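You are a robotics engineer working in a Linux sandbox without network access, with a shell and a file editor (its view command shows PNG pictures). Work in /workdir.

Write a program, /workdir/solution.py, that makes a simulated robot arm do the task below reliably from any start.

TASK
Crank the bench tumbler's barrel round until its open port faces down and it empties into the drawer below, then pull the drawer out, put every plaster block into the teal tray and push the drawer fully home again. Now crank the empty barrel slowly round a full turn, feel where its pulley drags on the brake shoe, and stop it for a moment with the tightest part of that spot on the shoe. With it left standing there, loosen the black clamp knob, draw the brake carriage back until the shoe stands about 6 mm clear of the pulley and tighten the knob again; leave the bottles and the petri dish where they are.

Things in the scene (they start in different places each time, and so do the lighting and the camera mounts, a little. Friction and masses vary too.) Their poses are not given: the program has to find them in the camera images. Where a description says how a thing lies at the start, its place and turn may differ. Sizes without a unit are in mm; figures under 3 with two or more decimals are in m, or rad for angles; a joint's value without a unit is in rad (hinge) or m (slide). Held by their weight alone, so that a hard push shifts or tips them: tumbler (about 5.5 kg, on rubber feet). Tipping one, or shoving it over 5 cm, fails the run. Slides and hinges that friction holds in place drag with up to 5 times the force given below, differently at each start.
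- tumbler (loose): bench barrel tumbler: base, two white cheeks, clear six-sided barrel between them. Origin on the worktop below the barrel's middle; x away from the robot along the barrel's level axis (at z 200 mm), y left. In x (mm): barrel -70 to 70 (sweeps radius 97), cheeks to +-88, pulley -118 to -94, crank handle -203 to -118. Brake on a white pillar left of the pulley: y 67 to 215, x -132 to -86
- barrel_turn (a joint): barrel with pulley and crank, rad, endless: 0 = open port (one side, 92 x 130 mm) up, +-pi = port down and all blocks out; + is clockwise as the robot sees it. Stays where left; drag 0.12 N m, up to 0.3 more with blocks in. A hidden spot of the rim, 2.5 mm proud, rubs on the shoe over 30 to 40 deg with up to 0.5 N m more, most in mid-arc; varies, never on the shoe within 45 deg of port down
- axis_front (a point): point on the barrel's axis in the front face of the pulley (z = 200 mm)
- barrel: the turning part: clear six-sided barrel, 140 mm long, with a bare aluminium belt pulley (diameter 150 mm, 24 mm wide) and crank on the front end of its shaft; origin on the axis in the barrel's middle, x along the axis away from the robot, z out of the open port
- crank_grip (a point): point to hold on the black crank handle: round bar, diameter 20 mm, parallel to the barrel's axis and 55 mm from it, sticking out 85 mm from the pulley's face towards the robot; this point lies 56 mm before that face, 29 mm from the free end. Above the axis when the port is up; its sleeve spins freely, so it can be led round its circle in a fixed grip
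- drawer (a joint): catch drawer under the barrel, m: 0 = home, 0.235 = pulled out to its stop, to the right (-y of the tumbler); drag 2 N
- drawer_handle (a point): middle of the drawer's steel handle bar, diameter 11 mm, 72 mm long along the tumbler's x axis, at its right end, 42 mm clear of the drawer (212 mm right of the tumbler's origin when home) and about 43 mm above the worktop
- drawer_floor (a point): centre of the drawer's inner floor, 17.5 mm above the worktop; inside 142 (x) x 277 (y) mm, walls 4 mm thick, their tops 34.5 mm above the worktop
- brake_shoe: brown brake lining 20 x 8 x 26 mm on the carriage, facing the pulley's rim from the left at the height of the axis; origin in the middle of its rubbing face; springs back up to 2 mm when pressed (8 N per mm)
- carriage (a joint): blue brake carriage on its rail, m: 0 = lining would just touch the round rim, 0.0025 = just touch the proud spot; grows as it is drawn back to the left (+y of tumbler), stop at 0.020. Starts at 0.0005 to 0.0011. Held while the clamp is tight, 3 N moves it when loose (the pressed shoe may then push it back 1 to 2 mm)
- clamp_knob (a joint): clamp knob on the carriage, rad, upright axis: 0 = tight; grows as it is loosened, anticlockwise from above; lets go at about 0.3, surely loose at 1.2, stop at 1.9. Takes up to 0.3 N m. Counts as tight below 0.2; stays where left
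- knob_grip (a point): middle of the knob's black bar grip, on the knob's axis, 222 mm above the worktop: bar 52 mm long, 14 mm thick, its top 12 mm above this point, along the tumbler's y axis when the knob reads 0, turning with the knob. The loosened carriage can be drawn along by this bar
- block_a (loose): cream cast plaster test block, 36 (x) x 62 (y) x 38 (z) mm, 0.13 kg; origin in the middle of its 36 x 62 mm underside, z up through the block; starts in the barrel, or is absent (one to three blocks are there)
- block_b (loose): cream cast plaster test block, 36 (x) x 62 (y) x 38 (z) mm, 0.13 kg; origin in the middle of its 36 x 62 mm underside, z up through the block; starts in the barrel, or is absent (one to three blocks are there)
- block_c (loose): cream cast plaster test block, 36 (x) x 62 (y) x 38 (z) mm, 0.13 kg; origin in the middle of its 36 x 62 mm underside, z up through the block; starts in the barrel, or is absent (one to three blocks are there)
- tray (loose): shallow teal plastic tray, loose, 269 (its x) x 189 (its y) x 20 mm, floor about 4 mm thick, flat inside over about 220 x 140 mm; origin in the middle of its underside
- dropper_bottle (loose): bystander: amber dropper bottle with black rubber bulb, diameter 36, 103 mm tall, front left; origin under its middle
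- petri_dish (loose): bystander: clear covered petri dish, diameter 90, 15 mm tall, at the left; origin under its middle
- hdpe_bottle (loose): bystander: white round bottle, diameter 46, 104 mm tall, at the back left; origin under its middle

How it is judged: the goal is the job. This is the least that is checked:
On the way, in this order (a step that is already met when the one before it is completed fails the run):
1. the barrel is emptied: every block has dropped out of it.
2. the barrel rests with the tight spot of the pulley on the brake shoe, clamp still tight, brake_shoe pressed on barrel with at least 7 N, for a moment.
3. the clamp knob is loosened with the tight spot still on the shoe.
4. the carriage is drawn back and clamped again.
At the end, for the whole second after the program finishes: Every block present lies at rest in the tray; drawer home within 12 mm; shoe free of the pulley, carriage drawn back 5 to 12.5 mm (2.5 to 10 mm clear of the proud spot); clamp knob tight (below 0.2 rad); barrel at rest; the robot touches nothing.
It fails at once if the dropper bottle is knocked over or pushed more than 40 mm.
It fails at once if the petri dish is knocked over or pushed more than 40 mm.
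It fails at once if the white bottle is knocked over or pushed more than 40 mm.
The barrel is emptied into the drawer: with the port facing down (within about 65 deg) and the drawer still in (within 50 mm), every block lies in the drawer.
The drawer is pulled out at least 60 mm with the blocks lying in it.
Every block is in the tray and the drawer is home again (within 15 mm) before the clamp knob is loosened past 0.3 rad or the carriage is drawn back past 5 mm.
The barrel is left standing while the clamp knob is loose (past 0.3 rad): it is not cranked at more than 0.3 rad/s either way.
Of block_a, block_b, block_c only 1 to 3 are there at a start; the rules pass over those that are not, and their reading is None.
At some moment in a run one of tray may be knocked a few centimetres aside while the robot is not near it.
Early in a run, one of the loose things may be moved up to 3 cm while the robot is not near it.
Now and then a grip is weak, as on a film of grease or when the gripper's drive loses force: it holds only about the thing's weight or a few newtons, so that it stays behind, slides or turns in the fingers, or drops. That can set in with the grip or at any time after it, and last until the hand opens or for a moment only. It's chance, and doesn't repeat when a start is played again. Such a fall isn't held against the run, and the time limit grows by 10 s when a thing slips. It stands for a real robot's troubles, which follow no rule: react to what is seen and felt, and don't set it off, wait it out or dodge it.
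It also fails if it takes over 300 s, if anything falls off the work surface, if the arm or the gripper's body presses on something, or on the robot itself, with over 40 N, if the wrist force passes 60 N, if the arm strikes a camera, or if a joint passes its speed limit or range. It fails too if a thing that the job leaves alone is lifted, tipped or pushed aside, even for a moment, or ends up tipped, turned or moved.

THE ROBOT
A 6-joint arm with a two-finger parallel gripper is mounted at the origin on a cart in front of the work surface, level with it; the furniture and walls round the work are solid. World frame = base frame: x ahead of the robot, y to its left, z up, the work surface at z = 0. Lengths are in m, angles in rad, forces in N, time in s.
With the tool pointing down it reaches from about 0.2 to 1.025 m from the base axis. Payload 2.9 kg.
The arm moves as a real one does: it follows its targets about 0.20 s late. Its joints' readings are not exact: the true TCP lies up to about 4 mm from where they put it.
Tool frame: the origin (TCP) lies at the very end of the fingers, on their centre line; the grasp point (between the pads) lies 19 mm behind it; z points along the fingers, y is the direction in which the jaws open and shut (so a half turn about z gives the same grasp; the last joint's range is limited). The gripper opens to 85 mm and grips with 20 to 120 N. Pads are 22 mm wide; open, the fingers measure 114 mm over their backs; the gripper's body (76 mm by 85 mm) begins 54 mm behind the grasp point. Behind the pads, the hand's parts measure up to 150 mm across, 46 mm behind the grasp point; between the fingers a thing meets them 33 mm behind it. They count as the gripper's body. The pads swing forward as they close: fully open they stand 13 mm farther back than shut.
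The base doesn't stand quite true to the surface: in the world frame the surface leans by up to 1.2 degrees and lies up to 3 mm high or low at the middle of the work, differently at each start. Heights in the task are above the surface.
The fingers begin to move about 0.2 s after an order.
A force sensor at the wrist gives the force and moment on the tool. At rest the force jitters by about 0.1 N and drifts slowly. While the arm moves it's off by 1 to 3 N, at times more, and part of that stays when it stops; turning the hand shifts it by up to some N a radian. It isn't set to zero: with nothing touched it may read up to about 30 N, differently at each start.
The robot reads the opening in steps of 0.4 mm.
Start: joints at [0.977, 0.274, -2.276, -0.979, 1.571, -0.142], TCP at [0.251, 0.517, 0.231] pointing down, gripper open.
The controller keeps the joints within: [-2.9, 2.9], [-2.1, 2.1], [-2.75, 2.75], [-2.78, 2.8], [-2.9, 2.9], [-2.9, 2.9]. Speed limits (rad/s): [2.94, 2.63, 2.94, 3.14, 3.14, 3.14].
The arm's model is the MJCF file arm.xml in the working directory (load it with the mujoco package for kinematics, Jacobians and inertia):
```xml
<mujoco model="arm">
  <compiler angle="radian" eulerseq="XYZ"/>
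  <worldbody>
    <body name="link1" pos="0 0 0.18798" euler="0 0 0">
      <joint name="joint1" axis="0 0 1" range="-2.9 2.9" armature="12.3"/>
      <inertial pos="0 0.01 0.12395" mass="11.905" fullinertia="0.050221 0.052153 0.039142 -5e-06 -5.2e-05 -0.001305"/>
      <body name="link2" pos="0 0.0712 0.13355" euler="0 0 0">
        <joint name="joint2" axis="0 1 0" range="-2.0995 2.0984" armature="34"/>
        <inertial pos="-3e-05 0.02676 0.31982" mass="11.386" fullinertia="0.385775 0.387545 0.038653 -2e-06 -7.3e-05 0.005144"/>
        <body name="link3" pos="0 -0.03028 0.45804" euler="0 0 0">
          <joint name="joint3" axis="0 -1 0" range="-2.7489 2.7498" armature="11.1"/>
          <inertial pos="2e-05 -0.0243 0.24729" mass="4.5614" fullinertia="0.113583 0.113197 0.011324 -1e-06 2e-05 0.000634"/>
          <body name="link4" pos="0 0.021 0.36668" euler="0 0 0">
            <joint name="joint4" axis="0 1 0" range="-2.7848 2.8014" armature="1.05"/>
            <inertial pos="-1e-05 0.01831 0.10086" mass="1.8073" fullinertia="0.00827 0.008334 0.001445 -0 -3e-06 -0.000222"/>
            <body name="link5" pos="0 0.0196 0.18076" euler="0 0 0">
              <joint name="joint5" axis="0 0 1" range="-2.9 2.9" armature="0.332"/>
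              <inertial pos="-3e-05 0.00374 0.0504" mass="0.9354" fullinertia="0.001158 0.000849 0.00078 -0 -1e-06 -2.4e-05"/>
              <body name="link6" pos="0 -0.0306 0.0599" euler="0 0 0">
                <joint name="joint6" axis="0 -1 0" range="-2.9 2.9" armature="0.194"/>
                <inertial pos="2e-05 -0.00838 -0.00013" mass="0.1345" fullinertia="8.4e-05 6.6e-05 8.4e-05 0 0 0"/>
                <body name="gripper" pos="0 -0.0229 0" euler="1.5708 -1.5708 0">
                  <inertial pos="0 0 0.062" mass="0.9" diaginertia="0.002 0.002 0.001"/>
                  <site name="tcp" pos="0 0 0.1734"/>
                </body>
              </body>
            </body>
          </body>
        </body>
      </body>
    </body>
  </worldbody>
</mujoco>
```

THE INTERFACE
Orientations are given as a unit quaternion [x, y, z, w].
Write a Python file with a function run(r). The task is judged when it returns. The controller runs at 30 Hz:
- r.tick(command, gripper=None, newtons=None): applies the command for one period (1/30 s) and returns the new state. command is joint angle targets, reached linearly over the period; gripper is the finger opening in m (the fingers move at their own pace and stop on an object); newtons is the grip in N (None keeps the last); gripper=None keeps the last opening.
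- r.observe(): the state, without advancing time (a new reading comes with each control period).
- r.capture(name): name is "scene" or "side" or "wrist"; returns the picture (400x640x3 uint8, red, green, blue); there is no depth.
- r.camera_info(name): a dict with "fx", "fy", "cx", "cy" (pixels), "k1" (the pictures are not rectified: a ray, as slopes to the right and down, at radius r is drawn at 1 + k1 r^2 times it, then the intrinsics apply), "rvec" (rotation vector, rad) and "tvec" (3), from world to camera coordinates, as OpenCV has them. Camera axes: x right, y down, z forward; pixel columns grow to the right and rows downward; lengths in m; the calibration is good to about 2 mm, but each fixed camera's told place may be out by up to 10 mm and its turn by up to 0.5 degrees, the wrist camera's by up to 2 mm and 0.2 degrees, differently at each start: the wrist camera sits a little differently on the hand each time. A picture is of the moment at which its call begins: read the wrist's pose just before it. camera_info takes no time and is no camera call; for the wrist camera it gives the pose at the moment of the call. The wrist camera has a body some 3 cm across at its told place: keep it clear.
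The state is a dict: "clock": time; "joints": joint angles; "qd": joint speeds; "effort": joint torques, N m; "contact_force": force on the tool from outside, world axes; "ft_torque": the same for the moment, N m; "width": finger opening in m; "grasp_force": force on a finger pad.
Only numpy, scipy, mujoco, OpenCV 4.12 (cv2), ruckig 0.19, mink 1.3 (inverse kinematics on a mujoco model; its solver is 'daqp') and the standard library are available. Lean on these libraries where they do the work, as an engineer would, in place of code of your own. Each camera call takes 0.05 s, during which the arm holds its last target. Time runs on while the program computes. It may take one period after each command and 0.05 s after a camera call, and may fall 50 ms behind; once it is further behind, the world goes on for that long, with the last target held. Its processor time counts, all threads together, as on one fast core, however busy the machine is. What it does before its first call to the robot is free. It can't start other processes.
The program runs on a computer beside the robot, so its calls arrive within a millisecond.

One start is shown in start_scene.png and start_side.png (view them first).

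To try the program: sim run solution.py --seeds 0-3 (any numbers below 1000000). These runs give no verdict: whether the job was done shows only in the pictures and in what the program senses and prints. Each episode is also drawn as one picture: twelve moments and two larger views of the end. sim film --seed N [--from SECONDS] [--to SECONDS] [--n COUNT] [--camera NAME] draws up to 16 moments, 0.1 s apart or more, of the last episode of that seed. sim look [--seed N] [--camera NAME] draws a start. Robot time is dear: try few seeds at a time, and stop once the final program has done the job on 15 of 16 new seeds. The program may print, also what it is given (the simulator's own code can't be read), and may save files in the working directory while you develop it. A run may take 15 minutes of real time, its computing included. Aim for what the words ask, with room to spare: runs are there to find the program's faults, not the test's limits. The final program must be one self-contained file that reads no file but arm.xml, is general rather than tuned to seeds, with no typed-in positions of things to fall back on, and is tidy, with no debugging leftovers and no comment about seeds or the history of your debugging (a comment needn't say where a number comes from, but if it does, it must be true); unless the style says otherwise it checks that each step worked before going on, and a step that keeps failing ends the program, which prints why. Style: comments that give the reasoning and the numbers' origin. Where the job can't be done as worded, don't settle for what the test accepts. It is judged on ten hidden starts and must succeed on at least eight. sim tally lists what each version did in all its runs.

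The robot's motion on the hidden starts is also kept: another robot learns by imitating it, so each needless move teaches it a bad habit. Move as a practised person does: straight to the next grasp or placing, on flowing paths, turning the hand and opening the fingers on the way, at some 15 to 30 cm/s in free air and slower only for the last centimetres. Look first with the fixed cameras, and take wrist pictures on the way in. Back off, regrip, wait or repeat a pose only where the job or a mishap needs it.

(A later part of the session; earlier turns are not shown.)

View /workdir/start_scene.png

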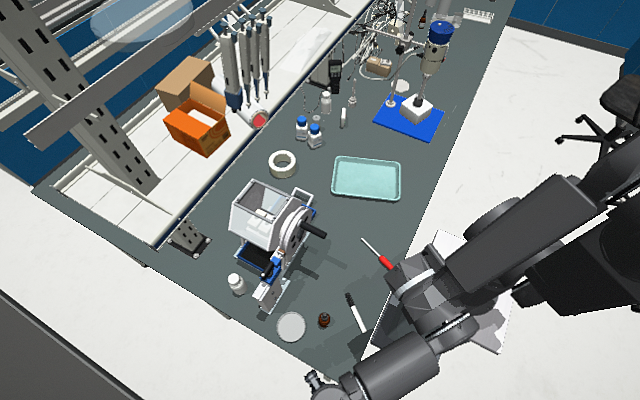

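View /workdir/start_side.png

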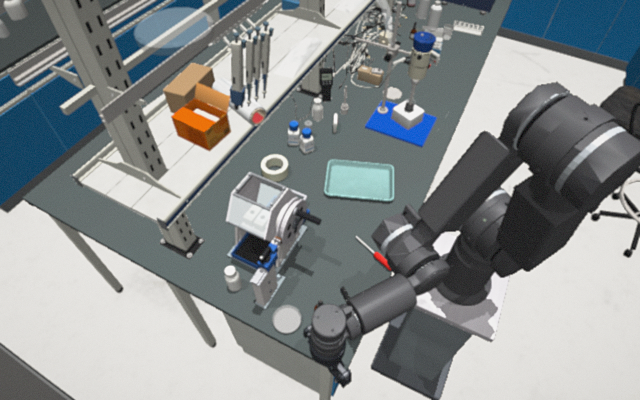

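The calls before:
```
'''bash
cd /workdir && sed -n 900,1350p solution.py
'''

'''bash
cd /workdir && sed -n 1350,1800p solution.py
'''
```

```text
        """Yield for one period to the force along these directions; returns the shift.

        The gain (m/s per N) is low because the arm follows 0.2 s late and the tumbler is stiff; forces
        within 1.5 N are the sensor's own error.
        """
        along = np.array(directions) @ self.force
        shift = np.clip(2.5e-4 * (along - np.clip(along, -1.5, 1.5)), -0.01, 0.01) @ np.array(directions) * DT
        self.base[:3] += shift
        return shift


# ------------------------------------------------------------------------------------- grips on the blocks

NEAREST_REACH = 0.455  # any nearer, with the hand pointing down, the elbow is folded to its stop
BLOCK_NEWTONS = 22  # ample for 0.13 kg, and light, so that a block that lands hard can slide in the pads


@functools.cache
def hand_points(opening):
    """Points on the outside of the fingers, their links, the body and the camera, in the tool's frame."""
    half, back = opening * 500, pad_setback(opening) * 1000
    side = np.vstack([box((-11, 0, 11), (half, half + 8), (-back, -back - 15)),
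                      box((-14, 14), (half, half + 14.5), (-back - 30,)),
                      box((-19, 19), (half + 27,), (-back - 42,)), box((-19, 19), (75,), (-65, -85))])
    return np.vstack([side, side * [1, -1, 1], box((-38, 38), (-43, 43), (-73, -130, -200, -260)),
                      box((57, 87), (-39, -8), (-128, -158))])


def heading_of(R):
    return np.arctan2(R[1, 0], R[0, 0])


def reach_to_spare(position, R):
    """How far such poses lie outside the arm's inner limit; negative too where joint 6 nears its stops.

    By the arm's model the limit draws in by 0.26 m for each radian that the fingers lean towards the base.
    """
    radius = np.hypot(position[..., 0], position[..., 1])
    lean = -position[..., :2] @ R[:2, 2] / radius
    twist = np.abs(wrap(np.arctan2(position[..., 1], position[..., 0]) - 0.15 - heading_of(R)))
    return np.minimum(radius - NEAREST_REACH + 0.26 * lean, 2.4 - twist)


class Grip:
    """A way to hold a block: the TCP's pose, the block's size between the pads, and the opening to come with."""

    def __init__(self, block, position, R, size, opening):
        self.block, self.position, self.R = block, position, R
        self.size, self.opening = size, opening
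        self.room = None  # the least gap between the hand and anything else

    @property
    def held(self):
        """The block in the tool's frame."""
        return Block(self.R.T @ (self.block.centre - self.position), self.R.T @ self.block.R)


def plan_grip(blocks, obstacles, heading, pace):
    """The roomiest grip on any of the blocks; of those with room enough, the plainest and the least turned.

    obstacles(points) is the distance from everything but the blocks.
    """
    options = []
    for block in blocks:
        covered = any(other.centre[2] > block.centre[2] + 0.006 and other.distance(block.centre + 0.03 * Z) < 0.012
                      for other in blocks)
        for axis, sign, tilt in itertools.product(range(3), (1, -1), (0, 0.35, -0.35)):
            across = sign * block.R[:, axis]
            if abs(across[2]) > 0.72:
                continue
            down = unit(across * across[2] - Z)
            R = np.c_[np.cross(across, down), across, down] @ turn(tilt * Y)
            if reach_to_spare(block.centre, R) < 0:
                continue
            size = 2 * Block.HALF[axis]
            top = np.abs(block.R.T @ R[:, 2]) @ Block.HALF
            cost = 30 * covered + 0.6 * abs(wrap(heading_of(R) - heading)) + 4 * abs(tilt) + 3 * abs(across[2])
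            for depth, aside, gap in itertools.product((0.025, 0.016), (0, 0.008, -0.008), (0.010, 0.005)):
                position = block.centre + R @ [aside, 0, max(depth - top, -0.008) + pad_setback(size)]
                options.append((cost + 130 * abs(aside) - 60 * depth, Grip(block, position, R, size, size + 2 * gap)))
    # Costs are in mm of room, and room beyond 6 mm is worth nothing, so a roomy grip ends the search.
    best, best_worth = None, -np.inf
    for cost, grip in sorted(options, key=lambda option: option[0]):
        if 6 - cost <= best_worth:
            break
        pads = hand_points(grip.size)[np.abs(hand_points(grip.size)[:, 2]) < 0.025]  # they swing down as they close
        points = np.vstack([hand_points(grip.opening), pads]) @ grip.R.T + grip.position
        grip.room = min([obstacles(points).min(), (grip.opening - grip.size) / 2 - 0.001]
                        + [other.distance(points).min() for other in blocks if other is not grip.block])
        worth = 1000 * min(grip.room, 0.006) - cost
        if worth > best_worth:
            best, best_worth = grip, worth
        pace()
    if best is None or best.room < -0.004:
        raise Failure("the fingers cannot get at a block")
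    return best


def measure_held(view, held, pace):
    """How a block sits in the fingers, where a weak grip may have let it slide or turn; None if it is not seen.

    The block is then masked in the view, as the hand is.
    """
    tcp, R = view.hand
    whole = copy.copy(view)  # the block's ends lie within the margin that is masked round the fingers
    whole.clear, whole.masks = np.ones_like(view.clear), {}
    best, best_mark = None, 0.4
    for swing, slide in itertools.product((0, 0.3, -0.3), (0, 0.009, 0.018)):
        guess = Block(tcp + R @ (held.centre + slide * Z), R @ turn(swing * Y) @ held.R)
        block, mark = fit_block([whole], guess, False, pace)
        if mark > best_mark and np.linalg.norm(block.centre - tcp - R @ held.centre) < 0.028:
            best, best_mark = block, mark
        if best_mark > 0.9:
            break
    if best is None:
        return None
    view.clear[best.silhouette(view)] = 0
    return Block(R.T @ (best.centre - tcp), R.T @ best.R)


def levelling(block_R, up):
    """The least turn that lays a block on one of its faces."""
    face = max((s * axis for axis in block_R.T for s in (1, -1)), key=lambda normal: normal @ up)
    return Rotation.align_vectors([up], [face])[0].as_matrix()


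def plan_placing(grip, tray, others, obstacles, pace):
    """The spot on the tray's floor for the block in hand, and the hand's orientation there.

    Near the arm's inner limit the farthest free spot is taken, which leaves room for the next block.
    Only if none is in reach does the hand lean, and set the block down on an edge.
    """
    held, up = grip.held, tray.R[:, 2]
    level = levelling(grip.block.R, up) @ grip.R
    spots = tray(list(itertools.product(np.linspace(-0.084, 0.084, 15), np.linspace(-0.048, 0.048, 9), [TRAY_FLOOR_Z])))
    outline = np.array(list(itertools.product((-1, 0, 1), (-1, -0.5, 0, 0.5, 1), (-1, 1)))) * Block.HALF
    body = np.vstack([outline @ held.R.T, hand_points(grip.size + 0.014) - held.centre])
    for lean in (0, 0.15, 0.3, 0.45):
        best, best_worth = None, -np.inf
        for swing in np.radians([0, 20, -20, 45, -45, 70, -70, 90, -90]):
            # As for the grips, costs are in mm, and only so much room and reach is of worth.
            if -8 * abs(swing) <= best_worth:
                break
            R = turn(lean * unit(np.cross(Z, tray.origin))) @ turn(swing * up) @ level
            centres = spots + np.abs(up @ R @ held.R) @ Block.HALF * up
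            positions, points = centres - R @ held.centre, centres[:, None] + body @ R.T
            local = tray.local(points)
            inside = (TRAY_FLAT - np.abs(local[..., :2])).min(axis=-1)
            over_wall = local[..., 2] - np.clip(TRAY_FLOOR_Z - inside, TRAY_FLOOR_Z, TRAY_RIM_Z)
            margin, fingers = inside[:, :len(outline)].min(axis=1), over_wall[:, len(outline):].min(axis=1)
            room = np.min([obstacles(points)] + [other.distance(points) for other in others], axis=(0, 2))
            spare = reach_to_spare(positions, R)
            way = np.linalg.norm(positions - grip.position, axis=1)
            worth = (1000 * np.minimum(margin - 0.018, 0) + 2000 * np.minimum(room - 0.014, 0)
                     + 200 * np.minimum(spare - 0.06, 0) - 30 * (way - way.min()) - 8 * abs(swing))
            worth[(spare < 0.005) | (margin < 0) | (room < 0.006) | (fingers < 0.004)] = -np.inf
            if worth.max() > best_worth:
                best, best_worth = (spots[worth.argmax()], R), worth.max()
            pace()
        if best is not None:
            return best
    raise Failure("there is no free place in the tray within reach")

# --------------------------------------------------------------------------------------------------- job

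TRIES = 4
# Pointing straight down, the arm cannot fold tightly enough to lead the crank round.  With the wrist
# flipped and the hand leaning 35 degrees towards the pulley it can, and the camera faces the pulley.
CRANK_TILT = np.radians(35)
# Each part is approached by a standoff, where the wrist picture is taken, and a point just clear of it.
CRANK_STANDOFF, CRANK_NEAR = np.array([-0.03, 0, 0.11]), np.array([-0.015, 0, 0.055])
HANDLE_STANDOFF, HANDLE_NEAR = np.array([-0.015, 0, 0.11]), np.array([-0.004, 0, 0.05])
KNOB_STANDOFF, KNOB_NEAR = np.array([0, 0.04, 0.085]), np.array([0, 0.01, 0.04])  # the rail's end is in sight
# The wrist flips with the hand pointing to the right, so between crank and drawer it must clear the barrel's top.
BOW_OVER_BARREL = np.array([-0.05, -0.09, 0.24])
CARRIAGE_GOAL = 0.0085  # the proud spot's 2.5 mm and 6 mm of clearance
# The blocks land some 50 mm towards the drawer's handle, and an open hand needs them 185 mm from the barrel's axis.
LEAST_PULL, CLEAR_OF_BARREL = 0.15, 0.185
KNOB_LOOSE = 1.4  # surely loose from 1.2, stop at 1.9
# For each part, the opening that it reads in the grip (the pads sink in by about 1 mm) and the force to grip with.
CRANK_GRIP, HANDLE_GRIP, KNOB_GRIP = (0.019, 45), (0.010, 30), (0.013, 90)


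def find_tight_spot(angles, drags):
    """The middle of the arc of raised drag, the plain drag and what the spot adds (N at the handle), or None."""
    grid = np.arange(angles[0] + 0.25, angles[-1] - 0.25, np.radians(0.5))
    drag = gaussian_filter1d(np.interp(grid, np.maximum.accumulate(angles), drags), 4)
    # The arc is at most 0.7 rad long; only one that was passed whole counts.
    peak = np.where((grid > angles[0] + 0.7) & (grid < angles[-1] - 0.7), drag, -np.inf).argmax()
    around = np.abs(grid - grid[peak])
    plain = np.median(drag[(around > 0.42) & (around < 0.9)])
    extra = drag[peak] - plain
    # The flanks are steep, so they fix the middle better than the flat top does.
    low = np.flatnonzero(drag < plain + extra / 2)
    if extra < 3 or not low[0] < peak < low[-1]:
        return None
    begin, end = grid[low[low < peak][-1]], grid[low[low > peak][0]]
    return ((begin + end) / 2, plain, extra) if 0.2 < end - begin < 0.7 else None


class Job:
    def __init__(self, robot):
        self.arm = Arm(robot)
        views = [self.arm.look("scene"), self.arm.look("side")]
        self.tumbler = locate_tumbler(views)
        self.tray = locate_tray(views)
        self.angle = 0.0  # the barrel's turn
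        self.measured = False  # whether the wrist camera has fixed the tumbler's frame yet
        self.sinking = None  # how fast the hand was sinking then; None once that has served
        self.nudged = 0.0  # how far the falling blocks have knocked the drawer out
        self.home = self.drawer = None  # the drawer's frame when home, and now
        self.placed = []  # the blocks in the tray, in the tray's frame
        self.sure = True  # whether the blocks last found explain all the plaster that was seen

    def run(self):
        self.empty_barrel()
        self.move_blocks(self.open_drawer())
        self.close_drawer()
        self.bring_spot_to_shoe()
        self.set_brake()
        print("done")

    # Taking, holding and leaving a part

    def head_for(self, standoff, near, bow=(0, 0, 0)):
        """Queue the way in; its last, slow stretch gives the time to take a picture and measure it."""
        self.arm.move(standoff, overlap=0.45, bow=self.tumbler.R @ bow)
        self.arm.move(near, 0.1, overlap=0.4)

    def read(self, measure, what):
        """Measure from a wrist picture taken on the way, or failing that from one taken at rest."""
        for _ in range(3):
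            result = measure(self.arm.look())
            if result is not None:
                return result
            self.arm.halt()
            self.arm.shift(0.025 * Z)
            self.arm.run()
            self.arm.wait(0.2)
        raise Failure(f"the wrist camera cannot make out {what}")

    def take(self, grip, *free):
        """Run down the queued last stretch and close the fingers; returns whether they hold the part."""
        self.arm.run(until=0.5)
        self.arm.tare()
        return self.arm.run_guarded(10, 0.05) and self.close_on(grip, *free)

    def close_on(self, grip, *free):
        """Close the fingers, giving way along `free`; a grip that is in place but feels weak is taken once more."""
        arm = self.arm
        width, newtons = grip
        for again in (False, True):
            if again:
                print("the grip feels weak")
                self.let_go(width + 0.016)
            arm.jaws(0.0, newtons)
            arm.wait(0.15)  # the fingers have not begun to move yet
            arm.tare()
            for _ in range(24):
                if free:
                    arm.give(*free)
                arm.tick()
                if arm.state["grasp_force"] > 0.8 * newtons:
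                    break
            arm.wait(0.07)
            if self.holds(grip) or abs(arm.width - width) > 0.004:
                break
        return self.holds(grip)

    def holds(self, grip):
        width, newtons = grip
        return abs(self.arm.width - width) < 0.004 and self.arm.state["grasp_force"] > 0.5 * newtons

    def let_go(self, opening):
        """Open the fingers, and wait until they are off the part."""
        arm = self.arm
        off = min(arm.width + 0.006, 0.084)
        arm.jaws(min(max(opening, off + 0.002), 0.085))
        for _ in range(20):
            arm.tick()
            if arm.width > off:
                break

    def work(self, grip, free, watch=lambda: False):
        """Follow the queued legs with a part in hand, giving way along `free`; returns whether the grip held.

        watch is called every period and ends the move by returning True.
        """
        arm = self.arm
        while arm.time_left > 0 and not watch():
            arm.give(*free)
            arm.tick()
            if not self.holds(grip) or np.linalg.norm(arm.force) > 40:
                arm.stop()
                return False
        arm.stop()
        return True

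    # The crank

    def crank_posture(self, offset=(0, 0, 0)):
        R = self.tumbler.R @ hand(np.pi, CRANK_TILT)
        grip = self.tumbler(CRANK_AXIS + CRANK_RADIUS * spoke(self.angle) + offset)
        return self.arm.solve(grip + GRASP_DEPTH * R[:, 2], R, flipped=True)

    def see_front(self, view):
        """Take the tumbler's frame, the barrel's turn and the drawer's travel from a picture, if it shows them.

        The tumbler's height is fixed, so its seeming change between a picture taken sinking and the first one
        taken rising gives the shutter's lag.
        """
        arm = self.arm
        seen = measure_front(view, self.tumbler, not self.measured, arm.pace)
        if seen is None:
            return None
        frame, angle, self.nudged = seen
        if not self.measured:
            self.sinking = -view.velocity[2]
        elif self.sinking is not None and view.velocity[2] + self.sinking > 0.15:
            more = (frame.origin - self.tumbler.origin)[2] / (view.velocity[2] + self.sinking)
            more = np.clip(arm.shutter_lag + more, 0, 0.03) - arm.shutter_lag
            arm.shutter_lag += more
            frame, self.sinking = Frame(frame.p - np.r_[more * view.velocity, 0, 0, 0]), None
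        self.tumbler, self.angle = frame, self.angle + wrap(angle - self.angle)
        return frame

    def take_crank(self, bow):
        arm = self.arm
        for _ in range(TRIES):
            arm.jaws(0.045 if self.measured else 0.06)
            # When the handle stands low, the hand must stand higher for the pulley to show above the fingertips.
            higher = 0.012 * (1 - np.cos(self.angle)) * Z
            self.head_for(self.crank_posture(CRANK_STANDOFF + higher), self.crank_posture(CRANK_NEAR), bow)
            arm.run(until=0.6 + 10 * higher[2])
            self.read(self.see_front, "the pulley")
            arm.move(self.crank_posture(CRANK_NEAR), overlap=1)
            if not self.measured:  # a second, closer look, in case the tumbler has just been moved
                self.see_front(arm.look())
                self.measured = True
            arm.move(self.crank_posture(), NEAR_SPEED, overlap=0.3)
            if self.take(CRANK_GRIP, self.tumbler.R[:, 1]):
                return
            print("missed the crank")
            self.leave_crank()
            bow = (0, 0, 0)
        raise Failure("cannot get hold of the crank")

    def crank(self, to, speed):
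        """Lead the handle round to an angle; returns the angles passed and the drags, or None on a slip.

        The circle's centre gives way to the radial and axial forces.  If it has to go far, the handle has
        slid in the pads, and the angles can no longer be trusted.
        """
        arm, T = self.arm, self.tumbler.R
        R, start, way = arm.forward(arm.q)[1], self.angle, np.sign(to - self.angle)
        ramp = Ramp(abs(to - start), speed, 1.2, 5)
        centre = first_centre = arm.base[:3] - CRANK_RADIUS * T @ spoke(start)
        t, rate, felt = 0.0, 1.0, []
        while t < ramp.duration + 0.2:
            t += rate * DT
            self.angle = start + way * ramp(t)
            out = unit((arm.tcp - centre) @ T * [0, 1, 1])
            centre = centre + arm.give(T @ out, T[:, 0])
            arm.base = arm.solve(centre + CRANK_RADIUS * T @ spoke(self.angle), R, q=arm.q)
            felt.append((self.angle + wrap(np.arctan2(-out[1], out[2]) - self.angle),
                         -way * arm.force @ T @ np.cross(X, out)))
            arm.tick()
            # Slow down while the side force is high, to let the centre catch up.
            side = np.hypot(arm.force @ T @ out, arm.force @ T[:, 0])
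            rate += 0.3 * (np.clip(2 - side / 18, 0.2, 1) - rate)
            if (not self.holds(CRANK_GRIP) or np.linalg.norm(arm.force) > 45
                    or np.linalg.norm(centre - first_centre) > 0.008):
                print("the crank slipped in the grip or is stuck")
                return None
        return np.array(felt).T

    def leave_crank(self, rise=0.1):
        self.let_go(0.04)
        self.arm.shift(self.tumbler.R @ [CRANK_STANDOFF[0], 0, rise])

    def barrel_stands_at(self, angle, within):
        """Check the barrel's turn as the hand rises from the crank on the queued way; if it is not so, stop there."""
        arm = self.arm
        clear = max(0.27, 0.26 + CRANK_RADIUS * np.cos(self.angle))  # the pulley is in sight above the fingertips
        while self.tumbler.local(arm.tcp)[2] < clear and arm.time_left > 0:
            arm.tick()
        if self.see_front(arm.look()) is None:
            arm.halt()
            arm.move(self.crank_posture(CRANK_STANDOFF + 0.03 * Z))
            arm.run()
            self.read(self.see_front, "the pulley")
        if abs(wrap(self.angle - angle)) > within:
            print("the barrel does not stand where the hand left it")
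            arm.halt()
            return False
        return True

    def empty_barrel(self):
        """Crank clockwise: the blocks then slide out towards the drawer's handle, the end that comes out first."""
        def onwards():
            self.head_for(self.handle_posture(self.tumbler, HANDLE_STANDOFF),
                          self.handle_posture(self.tumbler, HANDLE_NEAR), BOW_OVER_BARREL)

        for _ in range(TRIES):
            self.take_crank((0, 0, 0))
            turned = self.crank(np.pi, 0.8) is not None
            self.leave_crank()
            if turned:
                onwards()
                if self.barrel_stands_at(np.pi, 0.2):
                    if self.arm.time_left == 0:
                        onwards()
                    return
        raise Failure("cannot crank the port round to face down")

    def bring_spot_to_shoe(self):
        def onwards():
            self.head_for(self.knob_posture(self.tumbler, CARRIAGE_START, 0, KNOB_STANDOFF),
                          self.knob_posture(self.tumbler, CARRIAGE_START, 0, KNOB_NEAR), (-0.02, 0, 0.035))

        for attempt in range(TRIES):
            self.take_crank(BOW_OVER_BARREL if attempt == 0 else (0, 0, 0))
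            if not self.stop_on_spot():
                self.leave_crank()
                continue
            # The way to the knob leads over the pulley's top, wherever the handle stands.
            self.leave_crank(0.135 - CRANK_RADIUS * np.cos(self.angle))
            onwards()
            if self.barrel_stands_at(self.angle, 0.09):
                if self.arm.time_left == 0:
                    self.arm.shift(max(0.32 - self.arm.goal[2], 0) * Z)
                    onwards()
                return
        raise Failure("cannot stop the barrel with its tight spot on the shoe")

    def stop_on_spot(self):
        """Feel round a full turn, go to the tight spot the shorter way, and check by the drag that it is there."""
        # The spot never rubs near port down, so a turn from there passes it whole; any other needs an overlap.
        overlap = 0 if abs(wrap(self.angle - np.pi)) < 0.3 else 1.4
        felt = self.crank(self.angle + 2 * np.pi + overlap, 0.7)
        if felt is None:
            return False
        spot = find_tight_spot(*felt)
        if spot is None:
            print("felt no clear tight spot")
            return False
        middle, plain, extra = spot
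        # The fingers flex, so the barrel trails the hand by about 0.03 rad; turning back, that counts twice.
        way = wrap(middle - self.angle)
        felt = self.crank(self.angle + way - 0.06 * (way < 0), 0.7)
        if felt is None:
```

```text
        if felt is None:
            return False
        angles, drags = felt
        to_go = np.abs(angles - angles[-1])
        if to_go[0] > 0.6:  # the sensor's offset counts the other way when turning back
            plain = np.median(drags[(to_go > 0.4) & (to_go < min(0.7, to_go[0] - 0.05))])
        arrival = np.median(drags[to_go < 0.06]) - plain
        print(f"the tight spot, at {np.degrees(wrap(middle)):.0f} deg, adds {extra:.1f} N; {arrival:.1f} N on stopping")
        self.arm.wait(0.3)
        return arrival > 0.75 * extra  # the drag follows the shoe's pressure, which is at least 11 N at the top

    # The drawer

    def handle_posture(self, drawer, offset=(0, 0, 0)):
        # The fingertips reach 14 mm below the bar's middle, which keeps them above the tray's rim.
        return self.arm.solve(drawer(DRAWER_HANDLE - 0.014 * Z + offset), drawer.R @ hand(0))

    @property
    def travel(self):
        return -self.home.local(self.drawer.origin)[1]

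    def see_drawer(self, view):
        seen = measure_drawer(view, self.home, self.travel, self.arm.pace)
        if seen is not None:
            self.drawer = seen
        return seen

    def slide_drawer(self, at_least=None):
        """From above the handle, take it, slide the drawer and let go; returns whether the grip held.

        The drawer goes out by at least so much, or else home.
        """
        arm, R = self.arm, self.drawer.R
        free = R[:, 0], R[:, 2]
        arm.jaws(0.04)
        arm.move(self.handle_posture(self.drawer, 0.035 * Z), 0.12, overlap=0.5)
        arm.move(self.handle_posture(self.drawer), NEAR_SPEED, overlap=0.3)
        if at_least:  # if the tray is near the drawer's way, it is in sight from here
            self.see_tray([arm.look()])
        held = self.take(HANDLE_GRIP, R[:, 1])
        grasp = arm.goal[:3]
        if held and at_least:
            travel = min(max(self.free_travel(), at_least), DRAWER_TRAVEL - 0.008)
            arm.shift((self.travel - travel) * R[:, 1], 0.13)
            held = self.work(HANDLE_GRIP, free)
        elif held:
            # The fingers flex by some mm, so the last of the way is pushed slowly until the stop is felt.
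            arm.shift((self.travel - 0.003) * R[:, 1], 0.13)
            arm.shift(0.018 * R[:, 1], 0.012, overlap=0.2)
            drags = []

            def at_stop():
                drags.append(-arm.force @ R[:, 1])
                return arm.time_left < 1.6 and drags[-1] > max(np.median(drags), 2) + 5

            held = self.work(HANDLE_GRIP, free, at_stop)
        if not held:
            print("the drawer's handle was missed or has slipped")
        self.drawer = Frame(self.drawer.p + np.r_[arm.goal[:3] - grasp, 0, 0, 0])
        self.let_go(0.04)
        return held

    def free_travel(self):
        """How far the drawer can come out and stay 10 mm from the tray."""
        rim = self.tray(TRAY_RIM)
        rim = rim[cv2.convexHull(rim[:, :2].astype(np.float32), returnPoints=False)[:, 0]]
        rim = self.home.local(np.linspace(rim, np.roll(rim, 1, axis=0), 30).reshape(-1, 3))
        return (-0.177 - rim[np.abs(rim[:, 0]) < 0.085, 1]).min(initial=1)

    def open_drawer(self):
        """Pull the drawer out, pushing the tray along only as far as the blocks need it; returns the blocks."""
        arm = self.arm
        self.home = self.drawer = self.tumbler
        arm.run(until=0.55)
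        drawer = self.read(self.see_drawer, "the drawer")
        self.home = Frame(np.r_[drawer(np.clip(self.nudged, 0, 0.03) * Y), drawer.p[3:]])
        self.tray = Frame(np.r_[self.ground(self.tray.origin), self.home.p[3:5], self.tray.p[5]])
        needed = LEAST_PULL
        for _ in range(TRIES):
            if self.slide_drawer(at_least=needed):
                arm.shift(0.09 * Z)
                blocks = self.survey_drawer()
                innermost = max([self.drawer.local(block.centre)[1] for block in blocks], default=1)
                needed = min(max(innermost + CLEAR_OF_BARREL + 0.01, LEAST_PULL), DRAWER_TRAVEL - 0.008)
                if self.travel > needed - 0.012:
                    return blocks
                print("the drawer has to come further out")
            else:
                arm.shift(0.09 * Z)
            arm.jaws(0.04)
            arm.move(self.handle_posture(self.drawer, HANDLE_STANDOFF), overlap=0.4)
            arm.run()
            self.read(self.see_drawer, "the drawer")
            arm.move(self.handle_posture(self.drawer, HANDLE_NEAR + 0.02 * Z))
        raise Failure("cannot pull the drawer out")

    def close_drawer(self):
        arm = self.arm
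        for _ in range(TRIES):
            held = self.slide_drawer()
            arm.move(self.handle_posture(self.drawer, HANDLE_STANDOFF + 0.015 * Z))
            arm.run(until=0.4 if held else 0)
            self.read(self.see_drawer, "the drawer")
            print(f"the drawer is {1000 * self.travel:.1f} mm from home")
            if self.travel < 0.006:
                return
            arm.move(self.handle_posture(self.drawer, HANDLE_NEAR + 0.02 * Z))
        raise Failure("cannot push the drawer home")

    # The blocks

    def ground(self, points):
        """These points dropped onto the bench."""
        return self.home(self.home.local(points) * [1, 1, 0])

    def see_tray(self, views, wide=False):
        """Take the tray's frame from wrist pictures, if they show it."""
        seen = measure_tray(views, self.tray, self.arm.pace, 0.002, wide)
        self.tray = seen or self.tray
        return seen

    def in_tray(self, block):
        """Whether the block lies down in the tray, not on its rim or on another block."""
        corners = self.tray.local(block(Block.CORNERS))
        return np.all(np.abs(corners[:, :2]) < TRAY_HALF - 0.008) and np.sort(corners[:, 2])[3] < TRAY_RIM_Z

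    def note_placed(self, block):
        self.placed.append(Block(self.tray.local(block.centre), self.tray.R.T @ block.R))

    def blocks_in_tray(self):
        return [Block(self.tray(block.centre), self.tray.R @ block.R) for block in self.placed]

    def fixtures(self, points):
        """Distance from the tumbler and from the drawer with its handle."""
        t, d = self.home.local(points), self.drawer.local(points)
        walls = np.maximum(box_distance(d, (-0.075, -0.167, 0), (0.075, 0.118, DRAWER_RIM_Z)),
                           -box_distance(d, (-0.071, -0.160, DRAWER_FLOOR_Z), (0.071, 0.114, 1)))
        return np.min([walls, box_distance(d, (-0.042, -0.218, 0.03), (0.042, -0.165, 0.049)),
                       box_distance(t, (-0.12, -0.10, 0), (0.09, 0.22, 0.30))], axis=0)

    def obstacles(self, points):
        """Distance from all that a hand must avoid in picking a block, the other loose blocks apart."""
        tray = box_distance(self.tray.local(points), np.r_[-TRAY_HALF, 0], np.r_[TRAY_HALF, TRAY_RIM_Z])
        return np.min([self.fixtures(points), self.home.local(points)[:, 2], tray]
                      + [block.distance(points) for block in self.blocks_in_tray()], axis=0)

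    def drawer_places(self):
        return self.drawer(list(itertools.product(np.arange(-0.06, 0.061, 0.005), np.arange(-0.15, 0.101, 0.005),
                                                  [DRAWER_FLOOR_Z])))

    def places_round(self, point):
        """Spots on whatever lies within 14 cm of a point, short of the tumbler and of the clutter behind the drawer."""
        near = np.arange(-0.14, 0.141, 0.005)
        spots = self.ground(point + np.array(list(itertools.product(near, near, [0]))))
        t, d = self.home.local(spots), self.drawer.local(spots)
        in_drawer = box_distance(d, (-0.075, -0.167, -1), (0.075, 0.118, 1)) < 0
        in_tray = np.all(np.abs(self.tray.local(spots)[:, :2]) < TRAY_HALF, axis=1)
        spots += np.where(in_drawer, DRAWER_FLOOR_Z, in_tray * TRAY_FLOOR_Z)[:, None] * Z
        return spots[np.where(in_drawer, t[:, 1] < -0.11, (t[:, 1] < -0.16) & (t[:, 0] < 0.02))]

    def survey_drawer(self):
        """Rise over the open drawer and find the blocks in it, from two pictures taken on the way."""
        arm = self.arm
        arm.jaws(0.082)
        above = self.drawer([-0.04, min(-0.07, self.travel - 0.22), 0.15])
        arm.move(arm.solve(above, self.drawer.R @ hand(0)), 0.16, overlap=0.4)
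        arm.run(until=0.55)
        views = [arm.look()]
        arm.run(until=0.05)
        views.append(arm.look())
        if self.see_drawer(views[1]) is None:
            self.read(self.see_drawer, "the drawer")
        if self.travel > self.free_travel():  # the drawer may have pushed the tray along
            self.see_tray(views, wide=True)
        blocks, self.sure = find_blocks(views, self.drawer_places(), arm.pace)
        return blocks

    def survey_round(self, point, known):
        """After a mishap, look again at all that lies round a point; returns the blocks outside the tray."""
        arm = self.arm
        arm.jaws(0.085)
        over = unit(point * [1, 1, 0]) * max(np.hypot(*point[:2]), NEAREST_REACH + 0.04)
        over = self.home(np.minimum(self.home.local(over) * [1, 1, 0], [1, -0.24, 1]))  # clear of the barrel
        arm.shift(max(0.14 - arm.goal[2], 0) * Z)
        views = []
        for side in (-0.08, 0):
            arm.move(arm.solve(over + [0, side, 0.25], self.home.R @ hand(0)), overlap=0.4)
            arm.run()
            arm.wait(0.1)
            views.append(arm.look())
        self.see_tray(views, wide=True)
        self.see_drawer(views[1])
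        seen, self.sure = find_blocks(views, self.places_round(point), arm.pace)
        seen = [fit_fallen_block(views, block, arm.pace) for block in seen]

        def elsewhere(blocks):
            return [block for block in blocks if np.abs(block.centre - point)[:2].max() > 0.12
                    and all(other.distance(block.centre) > 0 for other in seen)]

        blocks, self.placed = seen + elsewhere(known + self.blocks_in_tray()), []
        for block in filter(self.in_tray, blocks):
            self.note_placed(block)
        return [block for block in blocks if not self.in_tray(block)]

    def over(self, position, R, height):
        """The posture that lies back along the fingers from this pose, at a height above the bench."""
        return self.arm.solve(position - R[:, 2] * max(height - self.home.local(position)[2], 0.04) / -R[2, 2], R)

    def pick(self, grip):
        """Come down on the block and grip it; returns whether it is held."""
        arm = self.arm
        # A fingertip that lands on a block at the usual speed gives over 60 N, so in doubt the hand creeps.
        tight = grip.room < 0.004 or not self.sure
        arm.jaws(grip.opening)
        arm.move(arm.solve(grip.position - 0.044 * grip.R[:, 2], grip.R), 0.2, overlap=0.45)
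        arm.move(arm.solve(grip.position, grip.R), 0.025 if tight else NEAR_SPEED, overlap=0.1 if tight else 0.3)
        arm.run(until=1.6 if tight else 0.5)
        arm.tare()
        return arm.run_guarded(7, 0.05) and self.close_on((grip.size - 0.001, BLOCK_NEWTONS))

    def follow_holding(self, grip, until):
        """Follow the queued legs until only so many seconds are left; returns whether the block is still held."""
        while self.arm.time_left > until and self.arm.width > grip.size - 0.008:
            self.arm.tick()
        return self.arm.width > grip.size - 0.008

    def landing(self, held, spot, R):
        """The hand's position when a block that sits so in the fingers touches down on a spot of the tray's floor."""
        up = self.tray.R[:, 2]
        return spot + np.abs(up @ R @ held.R) @ Block.HALF * up - R @ held.centre

    def carry(self, grip, others):
        """Lift the block, carry it to the tray and set it down; returns it as placed, or None if it fell."""
        arm = self.arm
        # It goes low, so as not to fall far if it slips: 25 mm over the drawer's handle and the other blocks.
        tops = [self.home.local(block(Block.CORNERS))[:, 2].max() for block in others + self.blocks_in_tray()]
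        bottom = self.home.local(grip.block(Block.CORNERS))[:, 2].min()
        height = self.home.local(grip.position)[2] + max(max(tops + [0.049]) + 0.025 - bottom, 0.03)
        arm.move(self.over(grip.position, grip.R, height), 0.2)
        for _ in range(TRIES):
            spot, R = plan_placing(grip, self.tray, others + self.blocks_in_tray(), self.fixtures, arm.pace)
            position = self.landing(grip.held, spot, R)
            arm.move(self.over(position, R, height), overlap=0.38)
            arm.move(arm.solve(position + 0.032 * Z, R), 0.12, overlap=0.35)
            if not self.follow_holding(grip, 0.25):
                return None
            # A last look from close by, at the block in the fingers and at the tray.
            view, before = arm.look(), self.tray
            seen = measure_held(view, grip.held, arm.pace)
            if self.see_tray([view], wide=True) is None:
                print("the tray is not where it was")
                arm.move(self.over(position, R, 0.2))
                arm.run()
                self.read(lambda view: self.see_tray([view], wide=True), "the tray")
                continue
            moved = self.tray(before.local(spot)) - spot
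            if np.linalg.norm(moved) < 0.03 and abs(self.tray.p[5] - before.p[5]) < 0.12:
                return self.set_down(grip, seen, spot + moved, R, max(height, 0.11))
            print("the tray has been moved")
            arm.move(self.over(position, R, height), overlap=0.2)
        raise Failure("cannot bring a block over the tray")

    def set_down(self, grip, seen, spot, R, height):
        """Lower the block, as it was seen to sit in the fingers, let go and rise; returns it as placed, or None."""
        arm, held = self.arm, seen or grip.held
        if np.linalg.norm(held(Block.CORNERS) - grip.held(Block.CORNERS), axis=1).max() > 0.007:
            print("the block has shifted in the fingers")
        elif abs(held.centre[1]) < 0.003:  # the jaws centre the block, so what is left is the camera's error
            arm.camera_error += 0.7 * held.centre[1]
        # The floor is hard and its height is known to about 2 mm, so the block is let go that far above it.
        # The last stretch is slow in case it touches; it is longer if the block may have slid unseen.
        position = self.landing(held, spot, R)
        arm.move(arm.solve(position + (0.006 if seen else 0.022) * Z, R), 0.07, overlap=0.3)
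        arm.move(arm.solve(position + 0.002 * Z, R), 0.012, overlap=0.18)
        if not self.follow_holding(grip, arm.time_left - 0.15):
            return None
        arm.tare()
        arm.run_guarded(5, 0)
        if not self.follow_holding(grip, 0):
            return None
        self.let_go(grip.size + 0.014)
        arm.move(self.over(position, R, height))
        up = self.tray.R[:, 2]
        lie = levelling(R @ held.R, up) @ R @ held.R
        return Block(spot + np.abs(up @ lie) @ Block.HALF * up, lie)

    def lies_in_tray(self, block):
        """Check on a block just put down, as the hand rises from it, and note its place."""
        arm = self.arm
        while (arm.tcp - block.centre)[2] < 0.055 and arm.time_left > 0:
            arm.tick()
        view = arm.look()
        seen, mark = fit_block([view], block, False, arm.pace)
        self.see_tray([view])
        if mark < 0.5 or not self.in_tray(seen):
            return False
        self.note_placed(seen)
        return True

    def move_blocks(self, blocks):
        arm = self.arm
        print(f"{len(blocks)} block(s) in the drawer")
        if not blocks:
            raise Failure("no block has come out of the barrel")
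        counted = self.sure  # if the count is in doubt, the whole drawer is looked over once more at the end
        count, put_down = len(blocks) if counted else 1, None
        for _ in range(4 + 2 * TRIES):
            # Set off for the next block, or for the drawer's handle, before checking on the last one.
            grip = plan_grip(blocks, self.obstacles, arm.goal[5], arm.pace) if blocks else None
            far = grip is None or np.linalg.norm((arm.goal[:3] - grip.position)[:2]) > 0.08 or put_down is not None
            if grip is None:
                self.head_for(self.handle_posture(self.drawer, HANDLE_STANDOFF),
                              self.handle_posture(self.drawer, HANDLE_NEAR))
            elif far:
                self.head_for(self.over(grip.position, grip.R, 0.125), self.over(grip.position, grip.R, 0.09))
            last, put_down = put_down, None
            if last is not None and not self.lies_in_tray(last):
                print("a block does not lie as it was put")
                arm.halt()
                blocks = self.survey_round(last.centre, blocks)
                continue
            arm.jaws(0.04 if grip is None else grip.opening)
            if far:
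                arm.run(until=0.55)
            if grip is None:
                view = arm.look()
                self.see_drawer(view)
                left, _ = find_blocks([view], self.drawer_places(), arm.pace)
                if len(self.placed) >= count and counted and not left:
                    print(f"{len(self.placed)} block(s) in the tray")
                    return
                arm.halt()
                arm.shift(0.04 * Z)
                blocks = self.survey_drawer()
                if not blocks and len(self.placed) < count:
                    blocks = self.survey_round((self.drawer(-0.08 * Y) + self.tray.origin) / 2, [])
                    if not blocks and len(self.placed) < count:
                        raise Failure("a block is lost")
                counted = self.sure or not blocks
            else:
                blocks, put_down = self.move_block(grip, [b for b in blocks if b is not grip.block], far)
        raise Failure("cannot get every block into the tray")

    def move_block(self, grip, others, look_first):
        """Try to move a block to the tray; returns the blocks left outside it, and this one if it was put down."""
        arm, block = self.arm, grip.block
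        if look_first:
            seen, mark = fit_block([arm.look()], block, True, arm.pace)
            if mark < 0.35 or np.linalg.norm(seen.centre - block.centre) > 0.012:
                print("a block has shifted")
                arm.halt()
                return self.survey_round(block.centre, others), None
            moved = seen.R @ block.R.T
            grip.block, grip.R = seen, moved @ grip.R
            grip.position = seen.centre + moved @ (grip.position - block.centre)
        if not self.pick(grip):
            print("missed a block")
            self.let_go(grip.opening)
            arm.move(self.over(grip.position, grip.R, 0.12))
            return self.survey_round(block.centre, others), None
        put_down = self.carry(grip, others)
        if put_down is None:
            print("a block slipped from the fingers")
            where = arm.tcp
            arm.halt()
            return self.survey_round(where, others), None
        return others, put_down

    # The brake

    def knob_posture(self, frame, travel, knob, offset=(0, 0, 0)):
        # The fingertips stay 4 mm above the carriage's post; the camera is on the barrel's side, well above it.
        return self.arm.solve(frame(KNOB + travel * Y - 0.0045 * Z + offset), frame.R @ hand(knob - np.pi / 2))

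    def work_knob(self, frame, knob, pull):
        """With the knob in hand: if there is a pull to make, loosen and pull; then tighten. Returns whether it held."""
        arm, back = self.arm, frame.R[:, 1]
        drawn = arm.tcp + pull * back
        tight = arm.goal + np.r_[pull * back, 0, 0, -knob - 0.02]  # a little past the stop, for the fingers' flex
        if pull:
            arm.move(arm.goal + [0, 0, 0, 0, 0, KNOB_LOOSE - knob], 0.22)
            arm.move(arm.goal + np.r_[pull * back, 0, 0, 0], 0.018, overlap=0.15)
        pulled = arm.now + arm.time_left + 0.2
        arm.move(tight, 0.22, overlap=0.1)

        def keep_up():
            """The carriage's drag holds the arm back by up to 2 mm; make that up before the clamp bites."""
            if pull and arm.now > pulled and arm.time_left > 0.35:
                arm.base[:3] += 0.08 * ((drawn - arm.tcp) @ back) * back

        held = self.work(KNOB_GRIP, (frame.R[:, 0], frame.R[:, 2]), keep_up)
        arm.wait(0.15)
        return held

    def set_brake(self):
        arm = self.arm
        frame, travel, knob = self.tumbler, CARRIAGE_START, 0.0
        arm.run(until=0.55)
        for attempt in range(TRIES + 1):
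            frame, travel, knob = self.read(
                lambda view: measure_brake(view, frame, travel, knob, attempt > 0, arm.pace), "the clamp knob")
            print(f"the carriage is at {1000 * travel:.1f} mm, the knob at {knob:.2f} rad")
            drawn_back = abs(travel - CARRIAGE_GOAL) < 0.002
            if drawn_back and knob < 0.1:
                return
            if attempt == TRIES:
                raise Failure("cannot set and clamp the brake carriage")
            arm.move(self.knob_posture(frame, travel, knob, 0.03 * Z), 0.2, overlap=0.5)
            arm.move(self.knob_posture(frame, travel, knob), 0.06, overlap=0.25)
            held = self.take(KNOB_GRIP, frame.R @ turn(knob * Z) @ X)
            if held:
                held = self.work_knob(frame, knob, 0 if drawn_back and knob < 0.3 else CARRIAGE_GOAL - travel)
            if not held:
                print("the knob was missed or has slipped")
            self.let_go(0.04)
            arm.shift(0.035 * Z, 0.2)
            arm.move(self.knob_posture(frame, CARRIAGE_START, 0, KNOB_STANDOFF), 0.2, overlap=0.35)
            arm.run()
            arm.wait(0.2)


def run(r):
    try:
        Job(r).run()
    except Failure as failure:
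        print(f"giving up: {failure}")
```

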